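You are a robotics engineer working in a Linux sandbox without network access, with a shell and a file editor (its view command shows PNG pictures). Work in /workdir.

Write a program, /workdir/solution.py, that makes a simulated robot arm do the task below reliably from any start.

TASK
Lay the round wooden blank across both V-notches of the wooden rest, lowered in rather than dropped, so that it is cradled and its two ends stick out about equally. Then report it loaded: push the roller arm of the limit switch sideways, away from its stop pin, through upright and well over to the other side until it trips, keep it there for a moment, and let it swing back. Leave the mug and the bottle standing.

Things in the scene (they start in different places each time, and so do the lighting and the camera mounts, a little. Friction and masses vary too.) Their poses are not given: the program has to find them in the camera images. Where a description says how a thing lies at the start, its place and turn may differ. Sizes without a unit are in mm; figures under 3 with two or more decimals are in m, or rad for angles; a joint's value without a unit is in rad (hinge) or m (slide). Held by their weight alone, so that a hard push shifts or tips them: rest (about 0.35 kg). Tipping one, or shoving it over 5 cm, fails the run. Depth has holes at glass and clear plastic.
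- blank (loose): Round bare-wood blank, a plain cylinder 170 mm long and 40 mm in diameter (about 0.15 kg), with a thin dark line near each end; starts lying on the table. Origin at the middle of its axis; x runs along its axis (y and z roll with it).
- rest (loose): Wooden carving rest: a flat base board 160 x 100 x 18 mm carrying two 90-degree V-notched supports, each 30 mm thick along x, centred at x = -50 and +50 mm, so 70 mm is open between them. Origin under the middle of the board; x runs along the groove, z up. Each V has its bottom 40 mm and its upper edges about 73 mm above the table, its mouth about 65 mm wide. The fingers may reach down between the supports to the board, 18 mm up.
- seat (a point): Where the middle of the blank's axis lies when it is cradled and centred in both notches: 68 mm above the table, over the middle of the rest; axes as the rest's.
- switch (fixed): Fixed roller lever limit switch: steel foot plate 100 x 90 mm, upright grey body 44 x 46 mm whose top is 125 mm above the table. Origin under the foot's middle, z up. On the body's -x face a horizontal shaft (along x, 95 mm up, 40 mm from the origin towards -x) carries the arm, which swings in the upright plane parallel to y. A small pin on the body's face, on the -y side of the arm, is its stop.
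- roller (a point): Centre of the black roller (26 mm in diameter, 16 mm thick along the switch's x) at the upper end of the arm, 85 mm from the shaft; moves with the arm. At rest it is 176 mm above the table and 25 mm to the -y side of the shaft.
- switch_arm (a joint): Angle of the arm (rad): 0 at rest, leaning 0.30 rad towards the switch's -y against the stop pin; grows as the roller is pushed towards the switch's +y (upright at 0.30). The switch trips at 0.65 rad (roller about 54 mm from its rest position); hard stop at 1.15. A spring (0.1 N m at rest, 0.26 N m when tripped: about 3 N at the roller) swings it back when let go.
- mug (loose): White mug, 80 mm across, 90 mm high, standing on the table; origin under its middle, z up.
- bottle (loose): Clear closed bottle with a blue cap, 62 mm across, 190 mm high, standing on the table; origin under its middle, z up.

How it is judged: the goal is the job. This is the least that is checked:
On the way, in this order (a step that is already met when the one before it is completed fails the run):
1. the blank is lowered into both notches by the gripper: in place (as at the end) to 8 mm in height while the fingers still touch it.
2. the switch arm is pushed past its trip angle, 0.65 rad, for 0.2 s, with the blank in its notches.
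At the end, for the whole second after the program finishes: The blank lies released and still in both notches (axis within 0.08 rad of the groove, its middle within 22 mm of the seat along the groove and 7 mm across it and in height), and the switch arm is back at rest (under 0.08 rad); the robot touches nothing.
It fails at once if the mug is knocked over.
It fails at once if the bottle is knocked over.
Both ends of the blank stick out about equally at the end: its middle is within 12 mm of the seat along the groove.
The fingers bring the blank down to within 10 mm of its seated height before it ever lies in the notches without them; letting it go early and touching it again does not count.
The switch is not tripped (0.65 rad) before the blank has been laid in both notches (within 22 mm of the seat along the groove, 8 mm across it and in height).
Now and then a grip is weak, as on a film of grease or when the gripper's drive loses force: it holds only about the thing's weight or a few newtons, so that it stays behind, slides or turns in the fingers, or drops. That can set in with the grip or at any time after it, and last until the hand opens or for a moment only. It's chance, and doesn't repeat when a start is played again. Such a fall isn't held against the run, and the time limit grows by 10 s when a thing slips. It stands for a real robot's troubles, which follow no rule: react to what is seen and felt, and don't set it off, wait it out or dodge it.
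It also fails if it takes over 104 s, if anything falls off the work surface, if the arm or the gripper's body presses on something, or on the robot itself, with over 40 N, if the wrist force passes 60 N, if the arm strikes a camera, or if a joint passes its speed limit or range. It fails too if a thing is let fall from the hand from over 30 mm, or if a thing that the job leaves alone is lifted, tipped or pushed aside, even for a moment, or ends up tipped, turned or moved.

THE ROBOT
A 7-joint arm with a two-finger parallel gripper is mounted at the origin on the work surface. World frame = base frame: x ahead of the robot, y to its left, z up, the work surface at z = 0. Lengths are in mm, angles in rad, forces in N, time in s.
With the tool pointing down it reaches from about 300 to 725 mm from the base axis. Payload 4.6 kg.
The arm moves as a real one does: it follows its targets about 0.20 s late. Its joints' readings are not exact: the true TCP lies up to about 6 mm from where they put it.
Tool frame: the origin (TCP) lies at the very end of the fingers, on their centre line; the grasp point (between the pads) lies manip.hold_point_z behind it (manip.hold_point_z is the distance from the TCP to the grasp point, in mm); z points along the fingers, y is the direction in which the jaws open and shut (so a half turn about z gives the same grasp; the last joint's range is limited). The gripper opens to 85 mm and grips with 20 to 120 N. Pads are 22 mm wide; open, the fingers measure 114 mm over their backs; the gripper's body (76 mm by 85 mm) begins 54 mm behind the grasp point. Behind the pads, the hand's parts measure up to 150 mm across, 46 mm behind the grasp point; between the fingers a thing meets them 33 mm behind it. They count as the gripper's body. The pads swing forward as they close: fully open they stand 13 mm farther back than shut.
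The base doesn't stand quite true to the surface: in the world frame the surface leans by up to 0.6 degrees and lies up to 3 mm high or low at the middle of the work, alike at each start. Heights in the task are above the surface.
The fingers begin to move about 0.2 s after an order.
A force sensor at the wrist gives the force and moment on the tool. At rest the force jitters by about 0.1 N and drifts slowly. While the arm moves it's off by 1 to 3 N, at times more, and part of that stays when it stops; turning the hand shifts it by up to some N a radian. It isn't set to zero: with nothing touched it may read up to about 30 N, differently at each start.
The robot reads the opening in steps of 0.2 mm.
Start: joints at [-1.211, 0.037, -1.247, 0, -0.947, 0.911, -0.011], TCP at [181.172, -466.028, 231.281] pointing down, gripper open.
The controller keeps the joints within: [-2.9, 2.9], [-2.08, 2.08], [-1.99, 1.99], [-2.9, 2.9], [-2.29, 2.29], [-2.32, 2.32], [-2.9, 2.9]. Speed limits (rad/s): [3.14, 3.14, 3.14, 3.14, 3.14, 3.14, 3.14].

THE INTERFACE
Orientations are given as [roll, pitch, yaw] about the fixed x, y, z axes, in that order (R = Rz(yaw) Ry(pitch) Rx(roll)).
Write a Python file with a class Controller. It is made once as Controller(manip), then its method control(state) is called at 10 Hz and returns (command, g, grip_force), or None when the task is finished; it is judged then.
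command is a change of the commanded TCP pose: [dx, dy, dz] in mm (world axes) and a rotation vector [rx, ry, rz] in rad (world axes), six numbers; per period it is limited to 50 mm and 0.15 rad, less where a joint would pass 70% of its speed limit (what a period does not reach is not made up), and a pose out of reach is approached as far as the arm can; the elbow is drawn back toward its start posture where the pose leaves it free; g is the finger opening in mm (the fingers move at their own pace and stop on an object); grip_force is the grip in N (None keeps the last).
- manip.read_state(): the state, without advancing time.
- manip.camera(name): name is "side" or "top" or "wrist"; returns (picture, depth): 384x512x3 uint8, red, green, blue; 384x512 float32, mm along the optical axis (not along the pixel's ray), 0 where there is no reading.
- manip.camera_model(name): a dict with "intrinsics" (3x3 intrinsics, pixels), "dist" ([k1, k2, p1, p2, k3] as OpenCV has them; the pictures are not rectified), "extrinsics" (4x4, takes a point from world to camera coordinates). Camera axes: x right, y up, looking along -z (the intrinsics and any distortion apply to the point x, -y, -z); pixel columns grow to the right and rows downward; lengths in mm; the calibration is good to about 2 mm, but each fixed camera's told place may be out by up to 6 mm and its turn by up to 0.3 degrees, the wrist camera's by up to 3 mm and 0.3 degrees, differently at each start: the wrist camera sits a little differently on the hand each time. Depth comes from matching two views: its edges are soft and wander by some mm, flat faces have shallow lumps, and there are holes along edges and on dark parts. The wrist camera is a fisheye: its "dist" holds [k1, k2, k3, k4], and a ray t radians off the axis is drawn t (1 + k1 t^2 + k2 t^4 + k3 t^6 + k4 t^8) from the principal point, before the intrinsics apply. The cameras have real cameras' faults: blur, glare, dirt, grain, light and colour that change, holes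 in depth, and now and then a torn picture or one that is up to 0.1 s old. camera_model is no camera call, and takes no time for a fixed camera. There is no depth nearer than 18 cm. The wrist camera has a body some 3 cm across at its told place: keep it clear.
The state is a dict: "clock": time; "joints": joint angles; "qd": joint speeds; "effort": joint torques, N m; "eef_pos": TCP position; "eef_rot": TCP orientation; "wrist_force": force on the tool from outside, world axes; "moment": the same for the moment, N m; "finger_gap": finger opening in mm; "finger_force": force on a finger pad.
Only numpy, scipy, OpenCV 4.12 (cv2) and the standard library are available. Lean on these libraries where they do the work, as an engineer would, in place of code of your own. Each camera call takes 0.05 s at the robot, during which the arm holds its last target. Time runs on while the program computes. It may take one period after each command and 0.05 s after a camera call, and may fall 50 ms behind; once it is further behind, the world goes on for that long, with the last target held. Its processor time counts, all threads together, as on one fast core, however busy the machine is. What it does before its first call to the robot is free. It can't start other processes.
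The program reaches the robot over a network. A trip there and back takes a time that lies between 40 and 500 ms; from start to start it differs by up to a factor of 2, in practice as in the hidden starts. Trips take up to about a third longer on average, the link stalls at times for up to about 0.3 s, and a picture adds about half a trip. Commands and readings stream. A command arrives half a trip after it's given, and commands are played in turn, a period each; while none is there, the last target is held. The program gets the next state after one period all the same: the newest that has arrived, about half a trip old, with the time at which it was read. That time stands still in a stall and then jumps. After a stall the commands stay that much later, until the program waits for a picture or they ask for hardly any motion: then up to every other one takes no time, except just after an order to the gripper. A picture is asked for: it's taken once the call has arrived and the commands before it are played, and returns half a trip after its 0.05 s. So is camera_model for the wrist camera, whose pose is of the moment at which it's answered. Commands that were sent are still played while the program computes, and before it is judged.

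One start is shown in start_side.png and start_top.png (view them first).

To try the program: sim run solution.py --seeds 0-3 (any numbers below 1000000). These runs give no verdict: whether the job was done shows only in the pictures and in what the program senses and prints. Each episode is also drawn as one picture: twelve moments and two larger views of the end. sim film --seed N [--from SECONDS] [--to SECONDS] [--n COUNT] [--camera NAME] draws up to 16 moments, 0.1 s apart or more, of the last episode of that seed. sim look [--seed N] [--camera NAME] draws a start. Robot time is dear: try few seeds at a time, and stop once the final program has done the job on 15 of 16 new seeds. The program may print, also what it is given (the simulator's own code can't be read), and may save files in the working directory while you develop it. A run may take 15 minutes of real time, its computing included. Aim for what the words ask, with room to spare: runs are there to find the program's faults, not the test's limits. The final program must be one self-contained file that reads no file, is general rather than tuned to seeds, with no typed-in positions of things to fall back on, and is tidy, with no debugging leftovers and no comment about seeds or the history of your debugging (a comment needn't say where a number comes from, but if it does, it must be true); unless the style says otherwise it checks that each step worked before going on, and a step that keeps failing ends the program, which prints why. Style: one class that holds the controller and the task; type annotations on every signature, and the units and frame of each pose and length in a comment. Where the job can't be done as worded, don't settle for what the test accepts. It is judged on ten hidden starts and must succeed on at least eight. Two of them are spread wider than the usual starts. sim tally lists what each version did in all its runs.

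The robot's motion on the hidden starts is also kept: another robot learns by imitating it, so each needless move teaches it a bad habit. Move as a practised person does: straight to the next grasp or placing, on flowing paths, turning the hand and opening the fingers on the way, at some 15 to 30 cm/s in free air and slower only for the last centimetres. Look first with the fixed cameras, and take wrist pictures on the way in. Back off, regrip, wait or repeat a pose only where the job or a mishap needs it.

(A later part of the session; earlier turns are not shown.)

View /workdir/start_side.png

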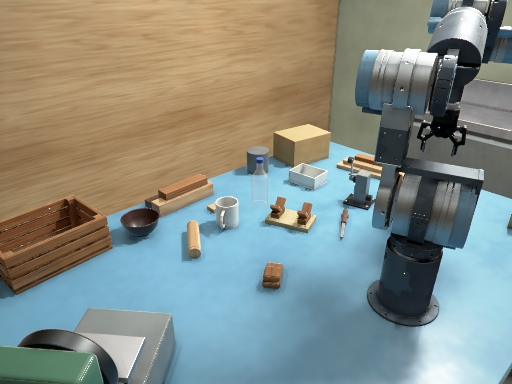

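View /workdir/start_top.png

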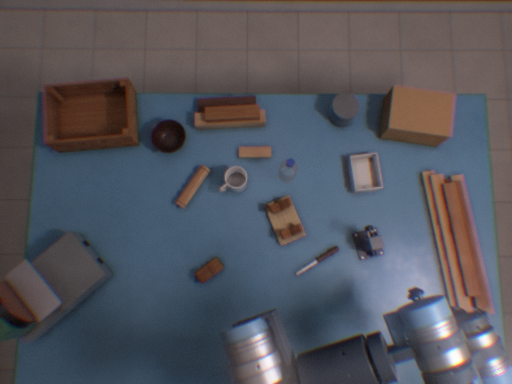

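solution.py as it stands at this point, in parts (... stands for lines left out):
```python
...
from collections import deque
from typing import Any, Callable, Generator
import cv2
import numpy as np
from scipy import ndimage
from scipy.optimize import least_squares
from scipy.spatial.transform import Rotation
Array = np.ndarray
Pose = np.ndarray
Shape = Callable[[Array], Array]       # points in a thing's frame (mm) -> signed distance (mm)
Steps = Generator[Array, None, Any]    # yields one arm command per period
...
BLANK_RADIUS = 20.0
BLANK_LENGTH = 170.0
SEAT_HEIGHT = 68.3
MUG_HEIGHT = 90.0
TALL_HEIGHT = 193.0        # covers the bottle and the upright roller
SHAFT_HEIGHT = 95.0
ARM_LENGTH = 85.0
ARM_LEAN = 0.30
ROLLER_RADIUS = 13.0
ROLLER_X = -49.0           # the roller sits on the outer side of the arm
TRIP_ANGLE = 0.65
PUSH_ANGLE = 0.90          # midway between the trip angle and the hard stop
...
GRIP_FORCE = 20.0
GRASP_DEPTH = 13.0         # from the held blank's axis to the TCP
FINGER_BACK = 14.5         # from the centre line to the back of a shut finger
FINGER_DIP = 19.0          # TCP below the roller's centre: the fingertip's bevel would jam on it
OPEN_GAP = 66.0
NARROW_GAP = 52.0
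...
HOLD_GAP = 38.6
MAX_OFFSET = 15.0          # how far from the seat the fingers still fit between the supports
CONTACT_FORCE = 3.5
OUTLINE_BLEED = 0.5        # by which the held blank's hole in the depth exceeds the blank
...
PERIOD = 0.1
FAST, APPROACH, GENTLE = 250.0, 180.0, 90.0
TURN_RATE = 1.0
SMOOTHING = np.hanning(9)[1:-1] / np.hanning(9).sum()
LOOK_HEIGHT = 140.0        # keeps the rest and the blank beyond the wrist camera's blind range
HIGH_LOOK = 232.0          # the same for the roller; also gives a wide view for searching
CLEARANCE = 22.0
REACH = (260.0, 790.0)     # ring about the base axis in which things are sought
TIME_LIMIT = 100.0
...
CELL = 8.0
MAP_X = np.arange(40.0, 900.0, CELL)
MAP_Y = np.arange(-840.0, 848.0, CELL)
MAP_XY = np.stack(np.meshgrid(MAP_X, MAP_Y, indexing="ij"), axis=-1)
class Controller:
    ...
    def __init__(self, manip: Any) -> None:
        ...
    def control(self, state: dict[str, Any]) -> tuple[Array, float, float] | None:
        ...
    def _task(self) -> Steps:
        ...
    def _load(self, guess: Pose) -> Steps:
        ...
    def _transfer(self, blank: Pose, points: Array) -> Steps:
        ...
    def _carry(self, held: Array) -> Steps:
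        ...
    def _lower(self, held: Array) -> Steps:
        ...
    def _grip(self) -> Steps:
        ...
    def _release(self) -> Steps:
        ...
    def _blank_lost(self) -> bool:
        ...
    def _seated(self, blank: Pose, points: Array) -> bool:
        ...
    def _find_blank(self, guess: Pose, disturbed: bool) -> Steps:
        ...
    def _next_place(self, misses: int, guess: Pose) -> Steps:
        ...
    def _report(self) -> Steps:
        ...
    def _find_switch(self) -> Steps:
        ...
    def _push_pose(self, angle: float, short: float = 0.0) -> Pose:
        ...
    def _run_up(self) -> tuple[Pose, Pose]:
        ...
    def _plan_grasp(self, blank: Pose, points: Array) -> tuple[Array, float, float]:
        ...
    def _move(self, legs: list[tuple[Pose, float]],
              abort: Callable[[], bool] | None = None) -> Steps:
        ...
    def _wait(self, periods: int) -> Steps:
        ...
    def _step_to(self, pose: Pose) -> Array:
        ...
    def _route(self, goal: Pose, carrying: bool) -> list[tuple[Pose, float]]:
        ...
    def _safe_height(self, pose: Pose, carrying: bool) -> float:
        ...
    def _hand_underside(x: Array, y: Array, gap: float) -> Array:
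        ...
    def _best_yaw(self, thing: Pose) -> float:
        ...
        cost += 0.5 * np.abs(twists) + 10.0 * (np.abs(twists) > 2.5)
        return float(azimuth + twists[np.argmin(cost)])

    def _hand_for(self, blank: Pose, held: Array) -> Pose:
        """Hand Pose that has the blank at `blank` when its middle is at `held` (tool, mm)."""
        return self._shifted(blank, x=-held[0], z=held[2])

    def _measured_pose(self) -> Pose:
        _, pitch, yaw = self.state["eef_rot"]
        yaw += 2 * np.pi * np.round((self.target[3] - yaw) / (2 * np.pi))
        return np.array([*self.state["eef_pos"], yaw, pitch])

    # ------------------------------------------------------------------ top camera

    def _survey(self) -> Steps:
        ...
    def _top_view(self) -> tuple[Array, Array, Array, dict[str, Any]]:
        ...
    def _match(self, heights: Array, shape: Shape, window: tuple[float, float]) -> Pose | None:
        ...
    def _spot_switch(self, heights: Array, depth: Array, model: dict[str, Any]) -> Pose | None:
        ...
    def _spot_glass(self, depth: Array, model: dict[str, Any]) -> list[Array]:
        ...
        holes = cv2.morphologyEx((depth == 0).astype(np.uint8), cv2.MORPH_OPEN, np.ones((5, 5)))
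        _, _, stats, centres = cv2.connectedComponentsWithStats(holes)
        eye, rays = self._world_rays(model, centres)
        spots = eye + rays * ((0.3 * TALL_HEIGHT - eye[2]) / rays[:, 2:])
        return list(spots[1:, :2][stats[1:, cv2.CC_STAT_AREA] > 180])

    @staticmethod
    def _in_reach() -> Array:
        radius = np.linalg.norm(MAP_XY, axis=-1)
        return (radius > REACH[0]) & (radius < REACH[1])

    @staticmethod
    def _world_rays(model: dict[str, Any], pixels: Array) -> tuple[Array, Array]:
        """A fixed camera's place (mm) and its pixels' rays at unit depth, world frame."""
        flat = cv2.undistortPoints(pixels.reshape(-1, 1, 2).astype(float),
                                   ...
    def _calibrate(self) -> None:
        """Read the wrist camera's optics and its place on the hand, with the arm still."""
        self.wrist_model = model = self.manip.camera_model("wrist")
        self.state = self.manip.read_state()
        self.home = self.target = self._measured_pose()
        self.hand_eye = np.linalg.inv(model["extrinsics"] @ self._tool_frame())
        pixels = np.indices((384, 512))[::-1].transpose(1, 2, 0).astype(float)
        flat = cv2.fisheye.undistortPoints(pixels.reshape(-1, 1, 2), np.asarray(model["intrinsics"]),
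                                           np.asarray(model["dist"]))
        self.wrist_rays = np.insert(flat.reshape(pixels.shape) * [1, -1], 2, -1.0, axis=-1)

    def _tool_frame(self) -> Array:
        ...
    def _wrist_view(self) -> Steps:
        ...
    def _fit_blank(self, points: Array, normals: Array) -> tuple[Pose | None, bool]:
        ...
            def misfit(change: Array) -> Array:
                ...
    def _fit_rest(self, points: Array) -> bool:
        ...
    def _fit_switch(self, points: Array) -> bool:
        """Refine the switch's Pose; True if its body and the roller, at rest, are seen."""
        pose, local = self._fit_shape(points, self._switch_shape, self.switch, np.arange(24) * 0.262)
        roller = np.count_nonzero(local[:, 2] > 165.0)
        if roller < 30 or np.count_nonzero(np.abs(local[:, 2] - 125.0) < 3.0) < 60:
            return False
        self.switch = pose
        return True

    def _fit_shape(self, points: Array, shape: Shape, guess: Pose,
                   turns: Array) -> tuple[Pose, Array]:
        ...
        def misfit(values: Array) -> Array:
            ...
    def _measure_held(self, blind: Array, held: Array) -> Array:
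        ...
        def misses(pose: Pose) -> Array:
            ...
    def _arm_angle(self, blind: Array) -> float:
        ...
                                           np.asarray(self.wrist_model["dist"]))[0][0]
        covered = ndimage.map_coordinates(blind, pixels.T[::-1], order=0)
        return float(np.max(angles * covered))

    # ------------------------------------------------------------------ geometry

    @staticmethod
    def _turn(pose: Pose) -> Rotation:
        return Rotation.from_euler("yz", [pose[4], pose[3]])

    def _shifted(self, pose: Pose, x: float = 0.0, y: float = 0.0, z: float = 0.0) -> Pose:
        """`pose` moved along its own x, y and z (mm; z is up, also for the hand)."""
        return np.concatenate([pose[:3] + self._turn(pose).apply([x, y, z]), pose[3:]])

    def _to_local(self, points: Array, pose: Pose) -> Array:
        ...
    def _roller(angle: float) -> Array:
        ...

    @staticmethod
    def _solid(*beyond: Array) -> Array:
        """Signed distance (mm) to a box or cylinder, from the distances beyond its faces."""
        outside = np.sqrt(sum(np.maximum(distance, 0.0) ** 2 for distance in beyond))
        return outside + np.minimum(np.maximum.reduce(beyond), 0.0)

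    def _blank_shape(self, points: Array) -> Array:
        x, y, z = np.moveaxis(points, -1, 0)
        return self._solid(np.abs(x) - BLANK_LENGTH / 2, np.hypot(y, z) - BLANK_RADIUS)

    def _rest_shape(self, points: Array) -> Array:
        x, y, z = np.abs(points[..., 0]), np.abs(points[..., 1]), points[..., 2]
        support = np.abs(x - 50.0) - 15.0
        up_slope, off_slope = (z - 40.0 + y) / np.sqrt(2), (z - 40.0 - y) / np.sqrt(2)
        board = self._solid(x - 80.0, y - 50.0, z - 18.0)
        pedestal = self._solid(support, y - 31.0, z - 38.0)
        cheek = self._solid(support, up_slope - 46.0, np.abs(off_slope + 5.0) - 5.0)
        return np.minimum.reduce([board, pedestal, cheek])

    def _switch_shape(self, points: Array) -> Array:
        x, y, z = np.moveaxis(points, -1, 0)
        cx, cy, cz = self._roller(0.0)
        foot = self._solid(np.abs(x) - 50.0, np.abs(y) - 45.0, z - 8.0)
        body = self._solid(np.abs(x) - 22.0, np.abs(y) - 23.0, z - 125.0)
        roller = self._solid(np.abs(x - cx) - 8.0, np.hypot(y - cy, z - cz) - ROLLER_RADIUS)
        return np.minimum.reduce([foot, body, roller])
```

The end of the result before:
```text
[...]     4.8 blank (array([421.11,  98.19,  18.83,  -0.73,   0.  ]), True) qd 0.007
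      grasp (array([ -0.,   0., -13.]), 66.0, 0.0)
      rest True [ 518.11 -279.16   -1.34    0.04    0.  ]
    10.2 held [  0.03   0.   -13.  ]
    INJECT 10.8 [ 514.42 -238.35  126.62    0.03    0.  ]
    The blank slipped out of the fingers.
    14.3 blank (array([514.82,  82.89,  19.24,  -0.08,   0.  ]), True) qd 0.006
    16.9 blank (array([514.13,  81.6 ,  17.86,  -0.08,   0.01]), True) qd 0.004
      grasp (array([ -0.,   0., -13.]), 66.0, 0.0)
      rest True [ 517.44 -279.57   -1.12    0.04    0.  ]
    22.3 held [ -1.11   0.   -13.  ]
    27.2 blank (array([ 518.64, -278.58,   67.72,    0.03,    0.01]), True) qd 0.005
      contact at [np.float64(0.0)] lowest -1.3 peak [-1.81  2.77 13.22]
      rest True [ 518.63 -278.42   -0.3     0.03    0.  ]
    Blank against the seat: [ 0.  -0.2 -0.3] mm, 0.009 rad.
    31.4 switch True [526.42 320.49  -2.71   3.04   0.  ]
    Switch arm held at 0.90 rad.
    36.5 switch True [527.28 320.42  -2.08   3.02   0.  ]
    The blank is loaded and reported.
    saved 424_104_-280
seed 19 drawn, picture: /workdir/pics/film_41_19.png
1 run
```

```bash
cd /workdir; sed -n 1,330p solution.py; awk 'length>100{print FILENAME": "FNR": "length}' solution.py
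```

View /workdir/pics/film_41_19.png

```text
"""Lay the wooden blank in the V-notches of the rest, then trip the limit switch.

Units and frames: lengths are in mm, angles in rad, forces in N and times in s. Positions
are in the world (base) frame unless a comment names another one.

A Pose is [x, y, z, yaw, pitch] in the world frame, with the turn Rz(yaw) Ry(pitch). For a
thing it places the thing's own frame; for the hand it places the TCP, with a further half
turn about x, so that the fingers point down at zero pitch.
"""
from collections import deque
from typing import Any, Callable, Generator

import cv2
import numpy as np
from scipy import ndimage
from scipy.optimize import least_squares
from scipy.spatial.transform import Rotation

Array = np.ndarray
Pose = np.ndarray
Shape = Callable[[Array], Array]       # points in a thing's frame (mm) -> signed distance (mm)
Steps = Generator[Array, None, Any]    # yields one arm command per period

# The things (mm and rad, each in its own frame).
BLANK_RADIUS = 20.0
BLANK_LENGTH = 170.0
SEAT_HEIGHT = 68.3
MUG_HEIGHT = 90.0
TALL_HEIGHT = 193.0        # covers the bottle and the upright roller
SHAFT_HEIGHT = 95.0
ARM_LENGTH = 85.0
ARM_LEAN = 0.30
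ROLLER_RADIUS = 13.0
ROLLER_X = -49.0           # the roller sits on the outer side of the arm
TRIP_ANGLE = 0.65
PUSH_ANGLE = 0.90          # midway between the trip angle and the hard stop

# The hand (mm, tool frame; N).
GRIP_FORCE = 20.0
GRASP_DEPTH = 13.0         # from the held blank's axis to the TCP
FINGER_BACK = 14.5         # from the centre line to the back of a shut finger
FINGER_DIP = 19.0          # TCP below the roller's centre: the fingertip's bevel would jam on it
OPEN_GAP = 66.0
NARROW_GAP = 52.0
# Barely under the blank's diameter: the grip is full, yet if the blank drops into the
# notches the fingers stay wide enough to slide over it instead of ramming it.
HOLD_GAP = 38.6
MAX_OFFSET = 15.0          # how far from the seat the fingers still fit between the supports
CONTACT_FORCE = 3.5
OUTLINE_BLEED = 0.5        # by which the held blank's hole in the depth exceeds the blank

# Motion (mm/s, rad/s, s; heights are of the TCP above the table, in mm).
PERIOD = 0.1
FAST, APPROACH, GENTLE = 250.0, 180.0, 90.0
TURN_RATE = 1.0
SMOOTHING = np.hanning(9)[1:-1] / np.hanning(9).sum()
LOOK_HEIGHT = 140.0        # keeps the rest and the blank beyond the wrist camera's blind range
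HIGH_LOOK = 232.0          # the same for the roller; also gives a wide view for searching
CLEARANCE = 22.0
REACH = (260.0, 790.0)     # ring about the base axis in which things are sought
TIME_LIMIT = 100.0

# Height map of the table: cell size and cell centres (mm, world frame).
CELL = 8.0
MAP_X = np.arange(40.0, 900.0, CELL)
MAP_Y = np.arange(-840.0, 848.0, CELL)
MAP_XY = np.stack(np.meshgrid(MAP_X, MAP_Y, indexing="ij"), axis=-1)


class Controller:
    """Runs the task as a coroutine, of which control() plays one period per call."""

    def __init__(self, manip: Any) -> None:
        self.manip = manip
        self.state: dict[str, Any] = {}
        self.target = np.zeros(5)               # commanded hand Pose
        self.home = np.zeros(5)                 # hand Pose at the start
        self.last_held = np.zeros(5)            # hand Pose when the pads last felt the blank
        self.gap = OPEN_GAP                     # commanded finger opening, mm
        self.wrist_model: dict[str, Any] = {}
        self.wrist_rays = np.zeros(0)           # per pixel, camera frame, at unit depth
        self.hand_eye = np.eye(4)               # wrist camera frame -> tool frame, mm
        self.obstacles = np.zeros(MAP_XY.shape[:2])   # heights above the table, mm
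        self.glass: list[Array] = []            # (x, y) of what depth cannot see, mm
        self.rest = np.zeros(5)                 # latest Pose of the rest
        self.switch = np.zeros(5)               # latest Pose of the switch
        self.steps = self._task()

    def control(self, state: dict[str, Any]) -> tuple[Array, float, float] | None:
        """Return (change of TCP pose in mm and rad, world axes; opening in mm; grip in N)."""
        self.state = state
        if state["finger_force"] > 1.0 and self.gap == HOLD_GAP:
            self.last_held = self._measured_pose()
        try:
            command = next(self.steps, None)
        except RuntimeError as reason:
            print(f"Giving up: {reason}")
            return None
        return None if command is None else (command, self.gap, GRIP_FORCE)

    # ------------------------------------------------------------------ the task

    def _task(self) -> Steps:
        self._calibrate()
        blank = yield from self._survey()
        yield from self._load(blank)
        yield from self._report()
        print("The blank is loaded and reported.")

    def _load(self, guess: Pose) -> Steps:
        """Bring the blank, thought to lie at `guess`, into the notches and see it there."""
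        blank, points = yield from self._find_blank(guess, disturbed=False)
        for _ in range(9):
            if self.state["clock"] > TIME_LIMIT - 15.0:
                break
            placed = yield from self._transfer(blank, points)
            fell = not placed and self.last_held[2] > blank[2] + 25.0
            blank, points = yield from self._find_blank(self.last_held, disturbed=fell)
            if placed and self._seated(blank, points):
                return
        raise RuntimeError("the blank could not be laid in the notches")

    def _transfer(self, blank: Pose, points: Array) -> Steps:
        """Grasp the blank and lower it into the rest; False if it was left elsewhere."""
        on_rest = np.linalg.norm(blank[:2] - self.rest[:2]) < 60.0 and self._fit_rest(points)
        held, gap, aside = self._plan_grasp(blank, points)
        grasp = self._hand_for(blank, held)
        self.gap, self.last_held = gap, grasp
        yield from self._move([(self._shifted(grasp, z=60.0), APPROACH),
                               (self._shifted(grasp, z=25.0), APPROACH), (grasp, GENTLE)])
        if not (yield from self._grip()):
            print("The fingers missed the blank.")
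            return False
        if aside and not on_rest and blank[2] < 1.6 * BLANK_RADIUS:
            print("The blank is hemmed in: drawing it clear.")
            yield from self._move([(self._shifted(grasp, y=aside, z=2.0), GENTLE)])
            yield from self._release()
            return False
        if not on_rest:
            held = yield from self._carry(held)
        if held is None or not (yield from self._lower(held)):
            print("The blank slipped out of the fingers.")
            return False
        yield from self._release()
        return True

    def _carry(self, held: Array) -> Steps:
        """Carry the blank to beside the rest and measure both; return `held`, None if lost.

        `held` is the blank's middle in the tool frame, mm.
        """
        # The blank hides what is straight below it, so the rest is viewed from one side.
        above = np.array([*self.rest[:2], LOOK_HEIGHT, self._best_yaw(self.rest), 0.0])
        looks = [self._shifted(above, x=x, y=y) for x in (-20.0, -70.0) for y in (-112.0, 112.0)]
        for look in looks:
            look[2] = max(look[2], self._safe_height(look, True))
        looks.sort(key=lambda look: np.linalg.norm(look[:3] - self.target[:3])
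                   + np.linalg.norm(look[:3] - above[:3]) + look[2])
        for look in looks:
            if not (yield from self._move(self._route(look, True), self._blank_lost)):
                return None
            points, _, blind = yield from self._wrist_view()
            if self._blank_lost():
                return None
            if self._fit_rest(points):
                return self._measure_held(blind, held)
        raise RuntimeError("the wrist camera cannot make out the rest")

    def _lower(self, held: Array) -> Steps:
        """Lower the blank (middle at `held`, tool frame, mm) into the notches; False if lost."""
        seat = self._shifted(self.rest, z=SEAT_HEIGHT)
        seat[3] = self._best_yaw(seat)
        down = self._hand_for(seat, np.clip(held, [-MAX_OFFSET, 0, -30], [MAX_OFFSET, 0, 10]))
        free_force = self.state["wrist_force"][2]
        legs = self._route(self._shifted(down, z=55.0), True)
        legs += [(self._shifted(down, z=18.0), APPROACH), (self._shifted(down, z=1.0), 45.0)]
        if not (yield from self._move(legs, self._blank_lost)):
            return False
        # Creep on until the notches take the load. A weak grip may never build up that
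        # force, so the creep is bounded and the next picture has the last word.
        while self.target[2] > down[2] - 3.0:
            if self.state["wrist_force"][2] - free_force > CONTACT_FORCE:
                break
            if self._blank_lost():
                return False
            yield self._step_to(self._shifted(self.target, z=-2.0 * PERIOD))
        return True

    def _grip(self) -> Steps:
        """Close the fingers on the blank; True once the pads feel it."""
        self.gap = HOLD_GAP
        for _ in range(25):
            yield self._step_to(self.target)
            if self._blank_lost():
                break
            if self.state["finger_force"] > 1.0 and self.state["finger_gap"] < 44.0:
                return True
        return False

    def _release(self) -> Steps:
        self.gap = OPEN_GAP
        yield from self._wait(2)

    def _blank_lost(self) -> bool:
        return self.state["finger_force"] < 0.2 and self.state["finger_gap"] < HOLD_GAP + 0.4

    def _seated(self, blank: Pose, points: Array) -> bool:
        """Whether the blank is cradled and centred in the rest, both seen in `points`."""
        if not self._fit_rest(points):
            return False
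        offset = self._to_local(blank[:3], self.rest) - [0.0, 0.0, SEAT_HEIGHT]
        skew = np.hypot(np.sin(blank[3] - self.rest[3]), blank[4])
        print(f"Blank against the seat: {offset.round(1)} mm, {skew:.3f} rad.")
        return bool(np.all(np.abs(offset) < [7.0, 5.0, 5.0]) and skew < 0.06)

    def _find_blank(self, guess: Pose, disturbed: bool) -> Steps:
        """Look at the blank from above; return its Pose and the points of that picture.

        A `disturbed` blank may be rolling: it must be seen twice at the same place.
        """
        self.gap = OPEN_GAP
        previous, misses, wide = None, 0, disturbed
        for _ in range(14):
            height = HIGH_LOOK if wide else max(LOOK_HEIGHT, guess[2] + 100.0)
            look = np.array([*guess[:2], height, self._best_yaw(guess), 0.0])
            if previous is None or np.linalg.norm(look[:2] - self.target[:2]) > 30.0:
                yield from self._move(self._route(look, False))
            points, normals, _ = yield from self._wrist_view()
            blank, whole = self._fit_blank(points, normals)
            near = blank is not None and np.linalg.norm(blank[:2] - self.target[:2]) < 50.0
            if blank is None or (near and not whole and not wide):
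                previous, misses, wide = None, misses + 1, wide or misses > 0
                if misses > 1:
                    guess = yield from self._next_place(misses, guess)
                continue
            still = previous is not None and np.linalg.norm(blank[:3] - previous[:3]) < 3.0
            if whole and near and (still or not disturbed):
                return blank, points
            guess, previous, wide = blank, blank if whole else None, False
        raise RuntimeError("the blank cannot be located")

    def _next_place(self, misses: int, guess: Pose) -> Steps:
        """The Pose at which to seek the blank after `misses` fruitless wrist pictures."""
        if misses > 5:
            raise RuntimeError("the blank is nowhere within reach")
        if misses > 3:     # the arm may be hiding it from the top camera
            yield from self._move(self._route(self.home, False))
        found = self._match(self._top_view()[0], self._blank_shape, (105.0, 38.0))
        if found is not None:
            return found
        return guess if misses == 2 else self.rest

    def _report(self) -> Steps:
        """Push the roller over until the switch trips, hold it, and ease it back."""
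        self.gap = 0.0
        yield from self._find_switch()
        for _ in range(3):
            arc = [self._push_pose(angle) for angle in np.linspace(0.0, PUSH_ANGLE, 4)]
            above, beside = self._run_up()
            yield from self._move([(self._shifted(beside, z=45.0), APPROACH), (beside, APPROACH)]
                                  + [(pose, GENTLE) for pose in arc])
            _, _, blind = yield from self._wrist_view()
            angle = self._arm_angle(blind)
            print(f"Switch arm held at {angle:.2f} rad.")
            yield from self._move([(pose, APPROACH) for pose in arc[::-1] + [above]])
            if not self._fit_switch((yield from self._wrist_view())[0]):
                yield from self._find_switch()
            if angle > TRIP_ANGLE + 0.08:
                return
        raise RuntimeError("the switch arm does not go past its trip angle")

    def _find_switch(self) -> Steps:
        """Go above where the push begins and see the switch there, its arm at rest."""
        for back in (0.0, 35.0, 70.0):
            look = self._shifted(self._run_up()[0], x=-back, z=back / 2)
            yield from self._move(self._route(look, False))
            if self._fit_switch((yield from self._wrist_view())[0]):
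                return
        raise RuntimeError("the switch is not seen with its arm at rest")

    def _push_pose(self, angle: float, short: float = 0.0) -> Pose:
        """Hand Pose with a finger's back `short` mm from the roller at `angle` (rad)."""
        tip = self._roller(angle) - [0.0, ROLLER_RADIUS + FINGER_BACK + short, FINGER_DIP]
        pose = self._shifted(self.switch, *tip)
        pose[3] = self._best_yaw(self.switch)
        return pose

    def _run_up(self) -> tuple[Pose, Pose]:
        """Hand Poses above and beside the resting roller, from where the push rises into it."""
        beside = self._shifted(self._push_pose(0.0, short=24.0), z=-4.0)
        return self._shifted(beside, z=HIGH_LOOK - beside[2]), beside

    def _plan_grasp(self, blank: Pose, points: Array) -> tuple[Array, float, float]:
        """Choose the most central, deepest grasp that clears the surrounding `points`.

        Returns the blank's middle in the tool frame, the finger opening, and how far to
        draw the blank along its y if that grasp is too poor to carry it with (else 0); mm.
        """
        ring = np.linspace(0.0, 2 * np.pi, 200)
        bottle = np.column_stack([26.0 * np.cos(ring), 26.0 * np.sin(ring), np.full(200, 160.0)])
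        points = np.vstack([points] + [bottle + [*spot, 0.0] for spot in self.glass])
        local = self._to_local(points, blank)
        local = local[(np.abs(local[:, :2]) < 150.0).all(axis=1) & (self._blank_shape(local) > 4)]
        x, y, z = local[local[:, 2] > -GRASP_DEPTH - 2.0].T
        options = []
        for gap in (OPEN_GAP, NARROW_GAP):
            for shift in np.arange(-72.0, 73.0, 6.0):
                underside = self._hand_underside(x - shift, y, gap)
                for depth in (GRASP_DEPTH, 7.0, 1.0, -3.0):
                    hits = np.count_nonzero(z > underside - depth - 2.0)
                    cost = abs(shift) + 3.0 * (GRASP_DEPTH - depth) + 0.2 * (OPEN_GAP - gap)
                    options.append((cost + 20.0 * max(hits - 4, 0), hits, shift, depth, gap))
        _, hits, shift, depth, gap = min(options)
        if hits > 25:
            raise RuntimeError("there is no room for the fingers beside the blank")
        aside = 0.0
        if abs(shift) > MAX_OFFSET or depth < 7.0:
            in_way = z > self._hand_underside(x, y, OPEN_GAP) - GRASP_DEPTH - 2.0
            aside = -40.0 * float(np.sign(y[in_way].sum()))
        return np.array([-shift, 0.0, -depth]), gap, aside

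    # ------------------------------------------------------------------ motion

    def _move(self, legs: list[tuple[Pose, float]],
              abort: Callable[[], bool] | None = None) -> Steps:
        """Flow through the hand Poses, each at its speed (mm/s); False if `abort` stopped it."""
        knots = np.array([self.target] + [pose for pose, _ in legs])
        spans = np.diff(knots, axis=0)
        durations = np.maximum(np.linalg.norm(spans[:, :3], axis=1) / [v for _, v in legs],
                               np.linalg.norm(spans[:, 3:], axis=1) / TURN_RATE)
solution.py: 545: 101
solution.py: 644: 101
```

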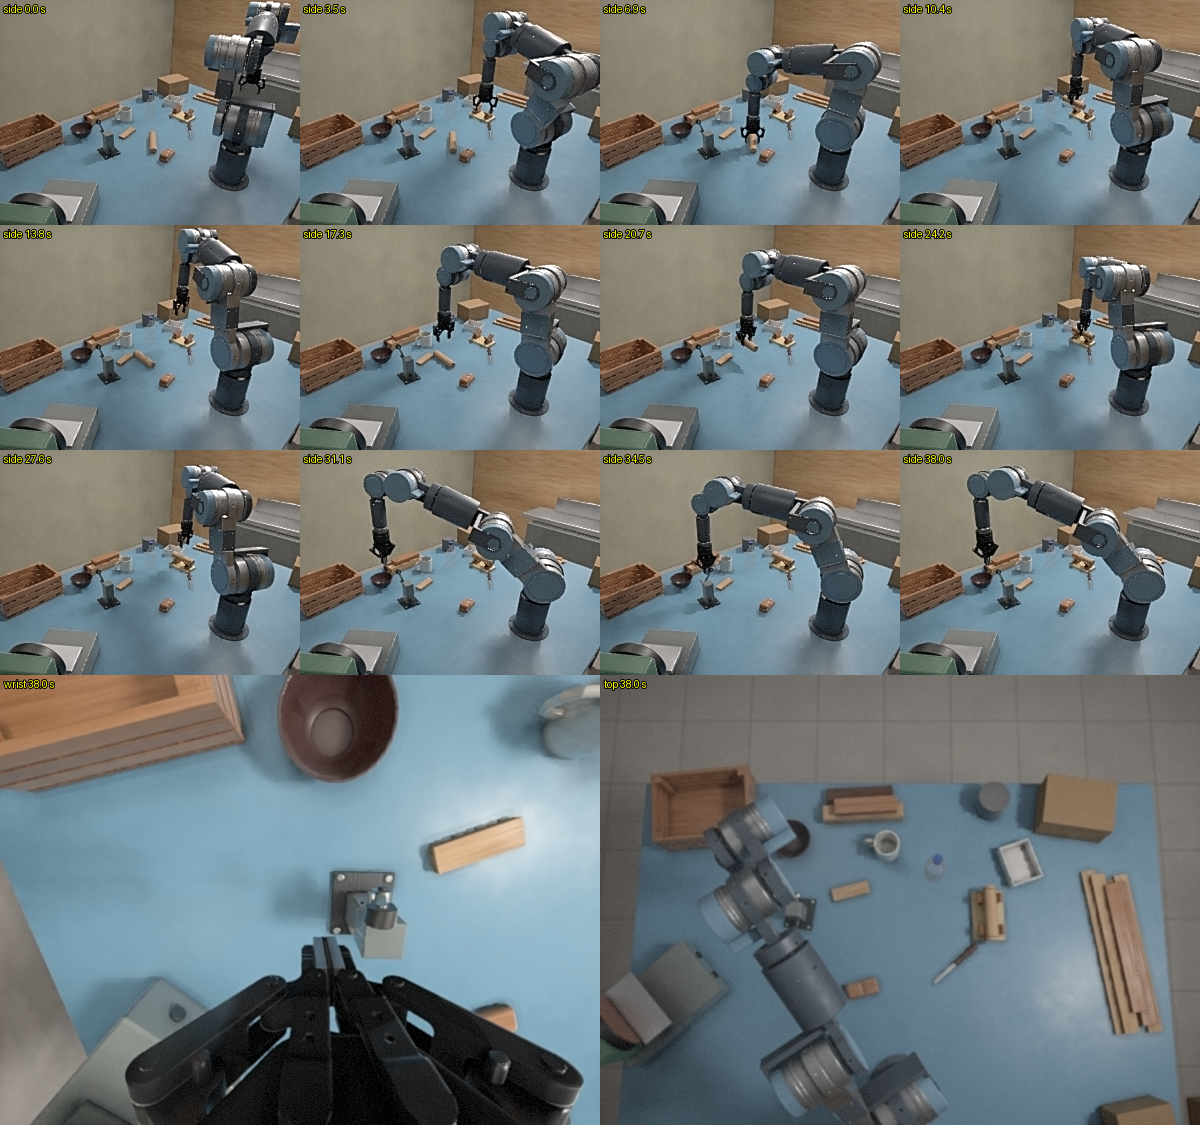

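```bash
cd /workdir; python3 - <<'E'
s=open('solution.py').read()
def rep(a,b):
    global s
    assert s.count(a)==1,a
    s=s.replace(a,b)
rep('''        flat = cv2.fisheye.undistortPoints(pixels.reshape(-1, 1, 2), np.asarray(model["intrinsics"]),
                                           np.asarray(model["dist"]))''','''        flat = cv2.fisheye.undistortPoints(
            pixels.reshape(-1, 1, 2), np.asarray(model["intrinsics"]), np.asarray(model["dist"]))''')
rep('''        pose, local = self._fit_shape(points, self._switch_shape, self.switch, np.arange(24) * 0.262)
''','''        turns = np.linspace(-np.pi, np.pi, 24, endpoint=False)
        pose, local = self._fit_shape(points, self._switch_shape, self.switch, turns)
''')
rep('''    def _release(self) -> Steps:
''','''    def _release(self) -> Steps:
        """Open the fingers, giving them a start on whatever the arm does next."""
''')
rep('''    def _blank_lost(self) -> bool:
''','''    def _blank_lost(self) -> bool:
        """Whether the fingers have closed to the holding gap with nothing between them."""
''')
rep('''    def _measured_pose(self) -> Pose:
''','''    def _measured_pose(self) -> Pose:
        """The hand's Pose as last read, its yaw unwrapped to follow the target's."""
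''')
rep('''    def _in_reach() -> Array:
''','''    def _in_reach() -> Array:
        """Mask of the height map's cells in which things are sought."""
''')
rep('''    def _turn(pose: Pose) -> Rotation:
''','''    def _turn(pose: Pose) -> Rotation:
        """The rotation Rz(yaw) Ry(pitch) of a Pose."""
''')
rep('''    def _blank_shape(self, points: Array) -> Array:
''','''    def _blank_shape(self, points: Array) -> Array:
        """Signed distance (mm) of `points` (mm, blank frame) from the blank."""
''')
rep('''    def _rest_shape(self, points: Array) -> Array:
''','''    def _rest_shape(self, points: Array) -> Array:
        """Signed distance (mm) of `points` (mm, rest frame) from the rest."""
''')
rep('''    def _switch_shape(self, points: Array) -> Array:
''','''    def _switch_shape(self, points: Array) -> Array:
        """Signed distance (mm) of `points` (mm, switch frame) from the switch at rest."""
''')
rep('''        ring = np.linspace(0.0, 2 * np.pi, 200)
''','''        # Depth misses the bottle, so a ring of points stands in for its shoulder.
        ring = np.linspace(0.0, 2 * np.pi, 200)
''')
rep("# hand Pose at the start","# hand Pose out of the top camera's way")
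rep("# The things (mm and rad, each in its own frame).","# The things (mm and rad, each in its own frame; heights are above the table).")
rep("REACH = (260.0, 790.0) ","REACH = (260.0, 790.0) ")
rep("CLEARANCE = 22.0\n","CLEARANCE = 22.0           # kept above obstacles when travelling\n")
open('solution.py','w').write(s)
E
sed -n 345,560p solution.py; sim run solution.py --seeds 100-107
```

```text

    def _wait(self, periods: int) -> Steps:
        for _ in range(periods):
            yield self._step_to(self.target)

    def _step_to(self, pose: Pose) -> Array:
        """The command (mm and rad, world axes) that makes `pose` the hand's target."""
        turn = self._turn(pose) * self._turn(self.target).inv()
        command = np.concatenate([pose[:3] - self.target[:3], turn.as_rotvec()])
        self.target = pose
        return command

    def _route(self, goal: Pose, carrying: bool) -> list[tuple[Pose, float]]:
        """Legs to the hand Pose `goal`: straight in plan, drawn taut over the obstacles.

        The route ends above `goal` if that is too close to an obstacle.
        """
        path = np.linspace(self.target, goal, 25)
        radius = np.linalg.norm(path[:, :2], axis=1)
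        inner = min(360.0, radius[0], radius[-1])     # mm: skirts the robot's base
        path[:, :2] *= np.maximum(inner / radius, 1.0)[:, None]
        heights = np.array([self._safe_height(pose, carrying) for pose in path])
        heights[[0, -1]] = np.maximum(heights[[0, -1]], path[[0, -1], 2])
        corner = 0
        while corner < len(path) - 1:     # upper hull of the heights
            slopes = (heights[corner + 1:] - heights[corner]) / np.arange(1, len(path) - corner)
            span = 1 + int(np.argmax(slopes))
            heights[corner:corner + span + 1] = heights[corner] + slopes.max() * np.arange(span + 1)
            corner += span
        path[:, 2] = heights
        return [(path[0], APPROACH)] + [(pose, FAST) for pose in path[1:]]

    def _safe_height(self, pose: Pose, carrying: bool) -> float:
        """The least TCP height (mm) at which the hand at `pose` clears the obstacle map."""
        x, y = np.mgrid[-96:97:12, -84:85:12].reshape(2, -1).astype(float)   # mm, about the TCP
        underside = self._hand_underside(x, y, max(self.gap, HOLD_GAP))
        if carrying:
            underside[(np.abs(x) < BLANK_LENGTH / 2) & (np.abs(y) < 25.0)] = -10.0
        spots = pose[:3] + self._turn(pose).apply(np.column_stack([x, y, np.zeros_like(x)]))
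        cells = (spots[:, :2] - MAP_XY[0, 0]) / CELL
        heights = ndimage.map_coordinates(self.obstacles, cells.T, order=0, mode="nearest")
        return float(np.max(heights - underside)) + CLEARANCE

    @staticmethod
    def _hand_underside(x: Array, y: Array, gap: float) -> Array:
        """Height of the hand's underside above the TCP over (x, y); mm, the hand Pose's frame."""
        across = np.abs(y) - gap / 2
        parts = [((np.abs(x) < 15) & (across < 17), 0.0),         # fingertips
                 ((np.abs(x) < 23) & (across < 24), 32.0),        # finger links
                 ((np.abs(x) < 23) & (across < 42), 50.0),
                 ((np.abs(x) < 45) & (np.abs(y) < 50), 68.0),     # body
                 ((np.abs(x - 48) < 49) & (np.abs(y - 8) < 30), 120.0)]   # camera and bracket
        return np.select([inside for inside, _ in parts], [z for _, z in parts], 1000.0)

    def _best_yaw(self, thing: Pose) -> float:
        """The hand yaw along the thing's x that needs least turning, within the wrist's range."""
        now = self.target[3] - np.arctan2(self.target[1], self.target[0])
        azimuth = np.arctan2(thing[1], thing[0])
        twists = (thing[3] - azimuth) % np.pi - np.array([0.0, np.pi])
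        cost = np.abs(twists - now) + 0.5 * np.abs(azimuth + twists - self.target[3])
        cost += 0.5 * np.abs(twists) + 10.0 * (np.abs(twists) > 2.5)
        return float(azimuth + twists[np.argmin(cost)])

    def _hand_for(self, blank: Pose, held: Array) -> Pose:
        """Hand Pose that has the blank at `blank` when its middle is at `held` (tool, mm)."""
        return self._shifted(blank, x=-held[0], z=held[2])

    def _measured_pose(self) -> Pose:
        """The hand's Pose as last read, its yaw unwrapped to follow the target's."""
        _, pitch, yaw = self.state["eef_rot"]
        yaw += 2 * np.pi * np.round((self.target[3] - yaw) / (2 * np.pi))
        return np.array([*self.state["eef_pos"], yaw, pitch])

    # ------------------------------------------------------------------ top camera

    def _survey(self) -> Steps:
        """Find the things from above and map the obstacles; return the blank's Pose."""
        for attempt in range(5):
            if attempt == 2:     # the arm may be hiding something: swing it farther out
                swing = np.copysign(0.4, self.home[1])
                place = Rotation.from_euler("z", swing).apply(self.home[:3])
                self.home = np.array([*place, self.home[3] + swing, 0.0])
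                yield from self._move([(self.home, FAST)])
            mean, highest, depth, model = self._top_view()
            blank = self._match(mean, self._blank_shape, (105.0, 38.0))
            rest = self._match(mean, self._rest_shape, (95.0, 65.0))
            switch = self._spot_switch(mean, depth, model)
            if blank is not None and rest is not None and switch is not None:
                break
        else:
            raise RuntimeError("the top camera does not show the blank, the rest and the switch")
        self.rest, self.switch = rest, switch
        # Thin walls hardly show from so far away, so every route clears the mug's height.
        highest = np.maximum(highest, MUG_HEIGHT)
        roller = self._shifted(switch, *self._roller(0.0))[:2]
        self.glass = self._spot_glass(depth, model)
        for centre, radius in [(roller, 28.0)] + [(spot, 36.0) for spot in self.glass]:
            highest[np.linalg.norm(MAP_XY - centre, axis=-1) < radius] = TALL_HEIGHT
        disc = cv2.getStructuringElement(cv2.MORPH_ELLIPSE, (7, 7))
        self.obstacles = cv2.dilate(highest, disc)
        return blank

    def _top_view(self) -> tuple[Array, Array, Array, dict[str, Any]]:
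        """Maps of mean and greatest height above the table (mm), the depth, and the model."""
        _, depth = self.manip.camera("top")
        model = self.manip.camera_model("top")
        eye, rays = self._world_rays(model, np.indices(depth.shape)[::-1].transpose(1, 2, 0))
        points = eye + rays * depth[..., None]
        radius = np.linalg.norm(points[..., :2], axis=-1)
        table = points[(depth > 0) & (radius < REACH[1]) & (np.abs(points[..., 2]) < 60.0)][::7]
        design = np.column_stack([table[:, :2], np.ones(len(table))])
        plane = np.array([0.0, 0.0, np.median(table[:, 2])])
        for band in (15.0, 10.0, 10.0):
            flat = np.abs(table[:, 2] - design @ plane) < band
            plane = np.linalg.lstsq(design[flat], table[flat, 2])[0]
        # Slide each point along its ray so that the table lies at z = 0, and drop the robot.
        height = points[..., 2] - points[..., :2] @ plane[:2] - plane[2]
        points = eye + rays * ((height - eye[2]) / rays[..., 2])[..., None]
        robot = ndimage.binary_opening((depth > 0) & (height > 225.0), iterations=3)
        robot = ndimage.binary_dilation(robot, iterations=10)
        points = points[(depth > 0) & ~robot & (height < 225.0)]
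        cells = np.round((points[:, :2] - MAP_XY[0, 0]) / CELL).astype(int)
        inside = ((cells >= 0) & (cells < MAP_XY.shape[:2])).all(axis=1)
        index, z = tuple(cells[inside].T), points[inside, 2]
        total, count, highest = np.zeros((3, *MAP_XY.shape[:2]))
        np.add.at(total, index, z)
        np.add.at(count, index, 1.0)
        np.maximum.at(highest, index, z)
        return total / np.maximum(count, 1.0), highest, np.where(robot, np.nan, depth), model

    def _match(self, heights: Array, shape: Shape, window: tuple[float, float]) -> Pose | None:
        """Pose on the table at which `shape` best explains the height map, if it does so well.

        `window` is the half length and half width (mm, the thing's frame) that is compared.
        """
        grid = np.arange(-14, 15) * CELL
        x, y, z = np.meshgrid(grid / 2, grid / 2, np.arange(0.0, 80.0, 2.0), indexing="ij")
        lift = BLANK_RADIUS if shape == self._blank_shape else 0.0
        inside = shape(np.stack([2 * x, 2 * y, z - lift], axis=-1)) < 0.0
        relief = cv2.GaussianBlur((z * inside).max(axis=-1), (0, 0), 0.6)
        mask = ((np.abs(grid)[:, None] < window[0]) & (np.abs(grid) < window[1])).astype(float)
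        heights = np.minimum(heights, MUG_HEIGHT).astype(np.float32)
        yaws = np.arange(-90.0, 90.0, 6.0)
        errors = []
        for yaw in yaws:
            turn = cv2.getRotationMatrix2D((14, 14), yaw, 1.0)
            weight, template = (cv2.warpAffine(a, turn, a.shape) for a in (mask, relief * mask))
            error = cv2.filter2D(heights ** 2, -1, weight) - 2 * cv2.filter2D(heights, -1, template)
            errors.append(1.0 + error / np.sum(relief ** 2 * mask))
        errors = np.where(self._in_reach(), errors, np.inf)
        k, i, j = np.unravel_index(np.argmin(errors), errors.shape)
        if errors[k, i, j] > 0.35:
            return None
        return np.array([*MAP_XY[i, j], lift, np.radians(yaws[k]), 0.0])

    def _spot_switch(self, heights: Array, depth: Array, model: dict[str, Any]) -> Pose | None:
        """Rough Pose of the switch: a lone post of its height, with the roller beside it."""
        body = ndimage.gaussian_filter(heights * (heights < 150.0), 2.0)
        score = (body - 1.5 * ndimage.uniform_filter(heights, 21)) * self._in_reach()
        if score.max() < 35.0:
            return None
        centre = MAP_XY[np.unravel_index(np.argmax(score), score.shape)]
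        poses = [np.array([*centre, 0.0, yaw, 0.0]) for yaw in np.arange(-np.pi, np.pi, 0.05)]
        rollers = np.array([self._shifted(pose, *self._roller(0.0))[:3] for pose in poses])
        extrinsics = np.asarray(model["extrinsics"])
        seen = (rollers @ extrinsics[:3, :3].T + extrinsics[:3, 3]) * [1, -1, -1]
        pixels = cv2.projectPoints(seen, np.zeros(3), np.zeros(3), np.asarray(model["intrinsics"]),
                                   np.asarray(model["dist"]))[0][:, 0]
        # The roller shows as a few readings at its own height amid missing ones.
        level = np.abs(depth - seen[:, 2].mean()) < 30.0
        evidence = ndimage.gaussian_filter((depth == 0) + 2.0 * level, 3.0)
        return poses[int(np.argmax(ndimage.map_coordinates(evidence, pixels.T[::-1], order=1)))]

    def _spot_glass(self, depth: Array, model: dict[str, Any]) -> list[Array]:
        """Where (x, y; mm) the bottle may stand: under each large hole in the top depth."""
        holes = cv2.morphologyEx((depth == 0).astype(np.uint8), cv2.MORPH_OPEN, np.ones((5, 5)))
        _, _, stats, centres = cv2.connectedComponentsWithStats(holes)
        eye, rays = self._world_rays(model, centres)
        spots = eye + rays * ((0.3 * TALL_HEIGHT - eye[2]) / rays[:, 2:])
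        return list(spots[1:, :2][stats[1:, cv2.CC_STAT_AREA] > 180])

    @staticmethod
    def _in_reach() -> Array:
        """Mask of the height map's cells in which things are sought."""
        radius = np.linalg.norm(MAP_XY, axis=-1)
        return (radius > REACH[0]) & (radius < REACH[1])

    @staticmethod
    def _world_rays(model: dict[str, Any], pixels: Array) -> tuple[Array, Array]:
        """A fixed camera's place (mm) and its pixels' rays at unit depth, world frame."""
        flat = cv2.undistortPoints(pixels.reshape(-1, 1, 2).astype(float),
                                   np.asarray(model["intrinsics"]), np.asarray(model["dist"]))
        rays = np.insert(flat.reshape(pixels.shape) * [1, -1], 2, -1.0, axis=-1)
        camera = np.linalg.inv(model["extrinsics"])
        return camera[:3, 3], rays @ camera[:3, :3].T

    # ------------------------------------------------------------------ wrist camera

    def _calibrate(self) -> None:
        """Read the wrist camera's optics and its place on the hand, with the arm still."""
        self.wrist_model = model = self.manip.camera_model("wrist")
        self.state = self.manip.read_state()
        self.home = self.target = self._measured_pose()
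        self.hand_eye = np.linalg.inv(model["extrinsics"] @ self._tool_frame())
        pixels = np.indices((384, 512))[::-1].transpose(1, 2, 0).astype(float)
        flat = cv2.fisheye.undistortPoints(
            pixels.reshape(-1, 1, 2), np.asarray(model["intrinsics"]), np.asarray(model["dist"]))
        self.wrist_rays = np.insert(flat.reshape(pixels.shape) * [1, -1], 2, -1.0, axis=-1)

    def _tool_frame(self) -> Array:
        """4x4 transform from the tool frame to the world frame (mm), as last measured."""
        frame = np.eye(4)
        frame[:3, :3] = Rotation.from_euler("xyz", self.state["eef_rot"]).as_matrix()
        frame[:3, 3] = self.state["eef_pos"]
        return frame

seed 100: ran (23.6 s, 0.22 s of it while the program computed)
  peaks (forces smoothed over 0.04 s; joint_speed as a share of its limit): {'wrist_N': 13.67, 'joint_speed': 0.18}
  printed:
    Blank against the seat: [ 1.7  0.1 -0.5] mm, 0.011 rad.
    Switch arm held at 0.93 rad.
    The blank is loaded and reported.
seed 101: ran (22.54 s, 0.33 s of it while the program computed)
  peaks (forces smoothed over 0.04 s; joint_speed as a share of its limit): {'wrist_N': 13.98, 'joint_speed': 0.18}
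  printed:
    Blank against the seat: [ 1.3 -0.1 -0. ] mm, 0.013 rad.
    Switch arm held at 0.93 rad.
    The blank is loaded and reported.
seed 102: ran (26.11 s, 0.16 s of it while the program computed)
  peaks (forces smoothed over 0.04 s; joint_speed as a share of its limit): {'wrist_N': 15.76, 'joint_speed': 0.36}
  printed:
    Blank against the seat: [ 0.4 -0.3  0.3] mm, 0.012 rad.
    Switch arm held at 0.98 rad.
    The blank is loaded and reported.
seed 103: ran (23.46 s, 0.27 s of it while the program computed)
  peaks (forces smoothed over 0.04 s; joint_speed as a share of its limit): {'wrist_N': 15.45, 'joint_speed': 0.32}
  printed:
    Blank against the seat: [ 1.9 -0.1 -0.1] mm, 0.011 rad.
    Switch arm held at 0.93 rad.
    The blank is loaded and reported.
seed 104: ran (26.52 s, 0.64 s of it while the program computed)
  peaks (forces smoothed over 0.04 s; joint_speed as a share of its limit): {'wrist_N': 15.62, 'joint_speed': 0.26}
  printed:
    Blank against the seat: [ 2.2  0.2 -0.2] mm, 0.009 rad.
    Switch arm held at 0.91 rad.
    The blank is loaded and reported.
seed 105: ran (32.59 s, 0.16 s of it while the program computed)
  peaks (forces smoothed over 0.04 s; joint_speed as a share of its limit): {'wrist_N': 19.24, 'joint_speed': 0.26}
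  printed:
    The blank is hemmed in: drawing it clear.
    Blank against the seat: [ 0.9 -0.2 -0.2] mm, 0.008 rad.
    Switch arm held at 0.95 rad.
    The blank is loaded and reported.
seed 106: ran (25.26 s, 0.43 s of it while the program computed)
  peaks (forces smoothed over 0.04 s; joint_speed as a share of its limit): {'wrist_N': 12.26, 'joint_speed': 0.2}
  printed:
    Blank against the seat: [ 1.2 -0.   0.2] mm, 0.007 rad.
    Switch arm held at 0.95 rad.
    The blank is loaded and reported.
seed 107: ran (23.99 s, 0.13 s of it while the program computed)
  peaks (forces smoothed over 0.04 s; joint_speed as a share of its limit): {'wrist_N': 13.57, 'joint_speed': 0.23}
  printed:
    Blank against the seat: [ 0.8  0.2 -0.6] mm, 0.010 rad.
    Switch arm held at 0.89 rad.
    The blank is loaded and reported.
seed 100 drawn, picture: /workdir/pics/film_49_100.png
seed 101 drawn, picture: /workdir/pics/film_49_101.png
seed 102 drawn, picture: /workdir/pics/film_49_102.png
seed 103 drawn, picture: /workdir/pics/film_49_103.png
seed 104 drawn, picture: /workdir/pics/film_49_104.png
seed 105 drawn, picture: /workdir/pics/film_49_105.png
seed 106 drawn, picture: /workdir/pics/film_49_106.png
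seed 107 drawn, picture: /workdir/pics/film_49_107.png
8 run
```

View /workdir/pics/film_49_105.png

```bash
cd /workdir; sim film --seed 105 --from 3.5 --to 14 --n 16 --camera wrist; sim look --seed 105 --camera top
```

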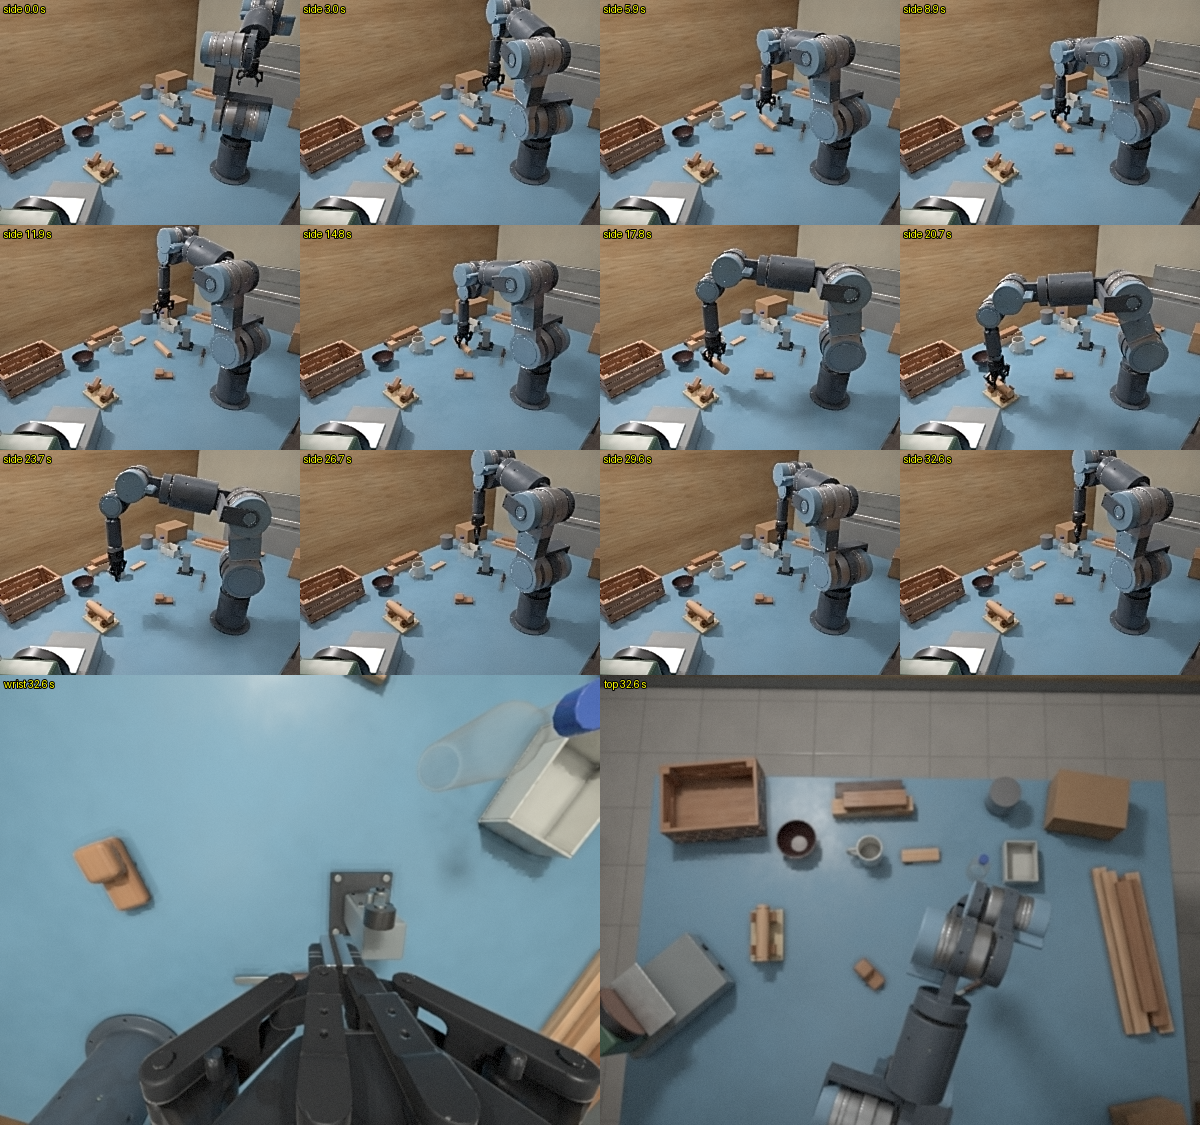

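```text
picture: /workdir/pics/part_3_105.png
picture: /workdir/pics/look_14.png
```

View /workdir/pics/part_3_105.png

View /workdir/pics/look_14.png

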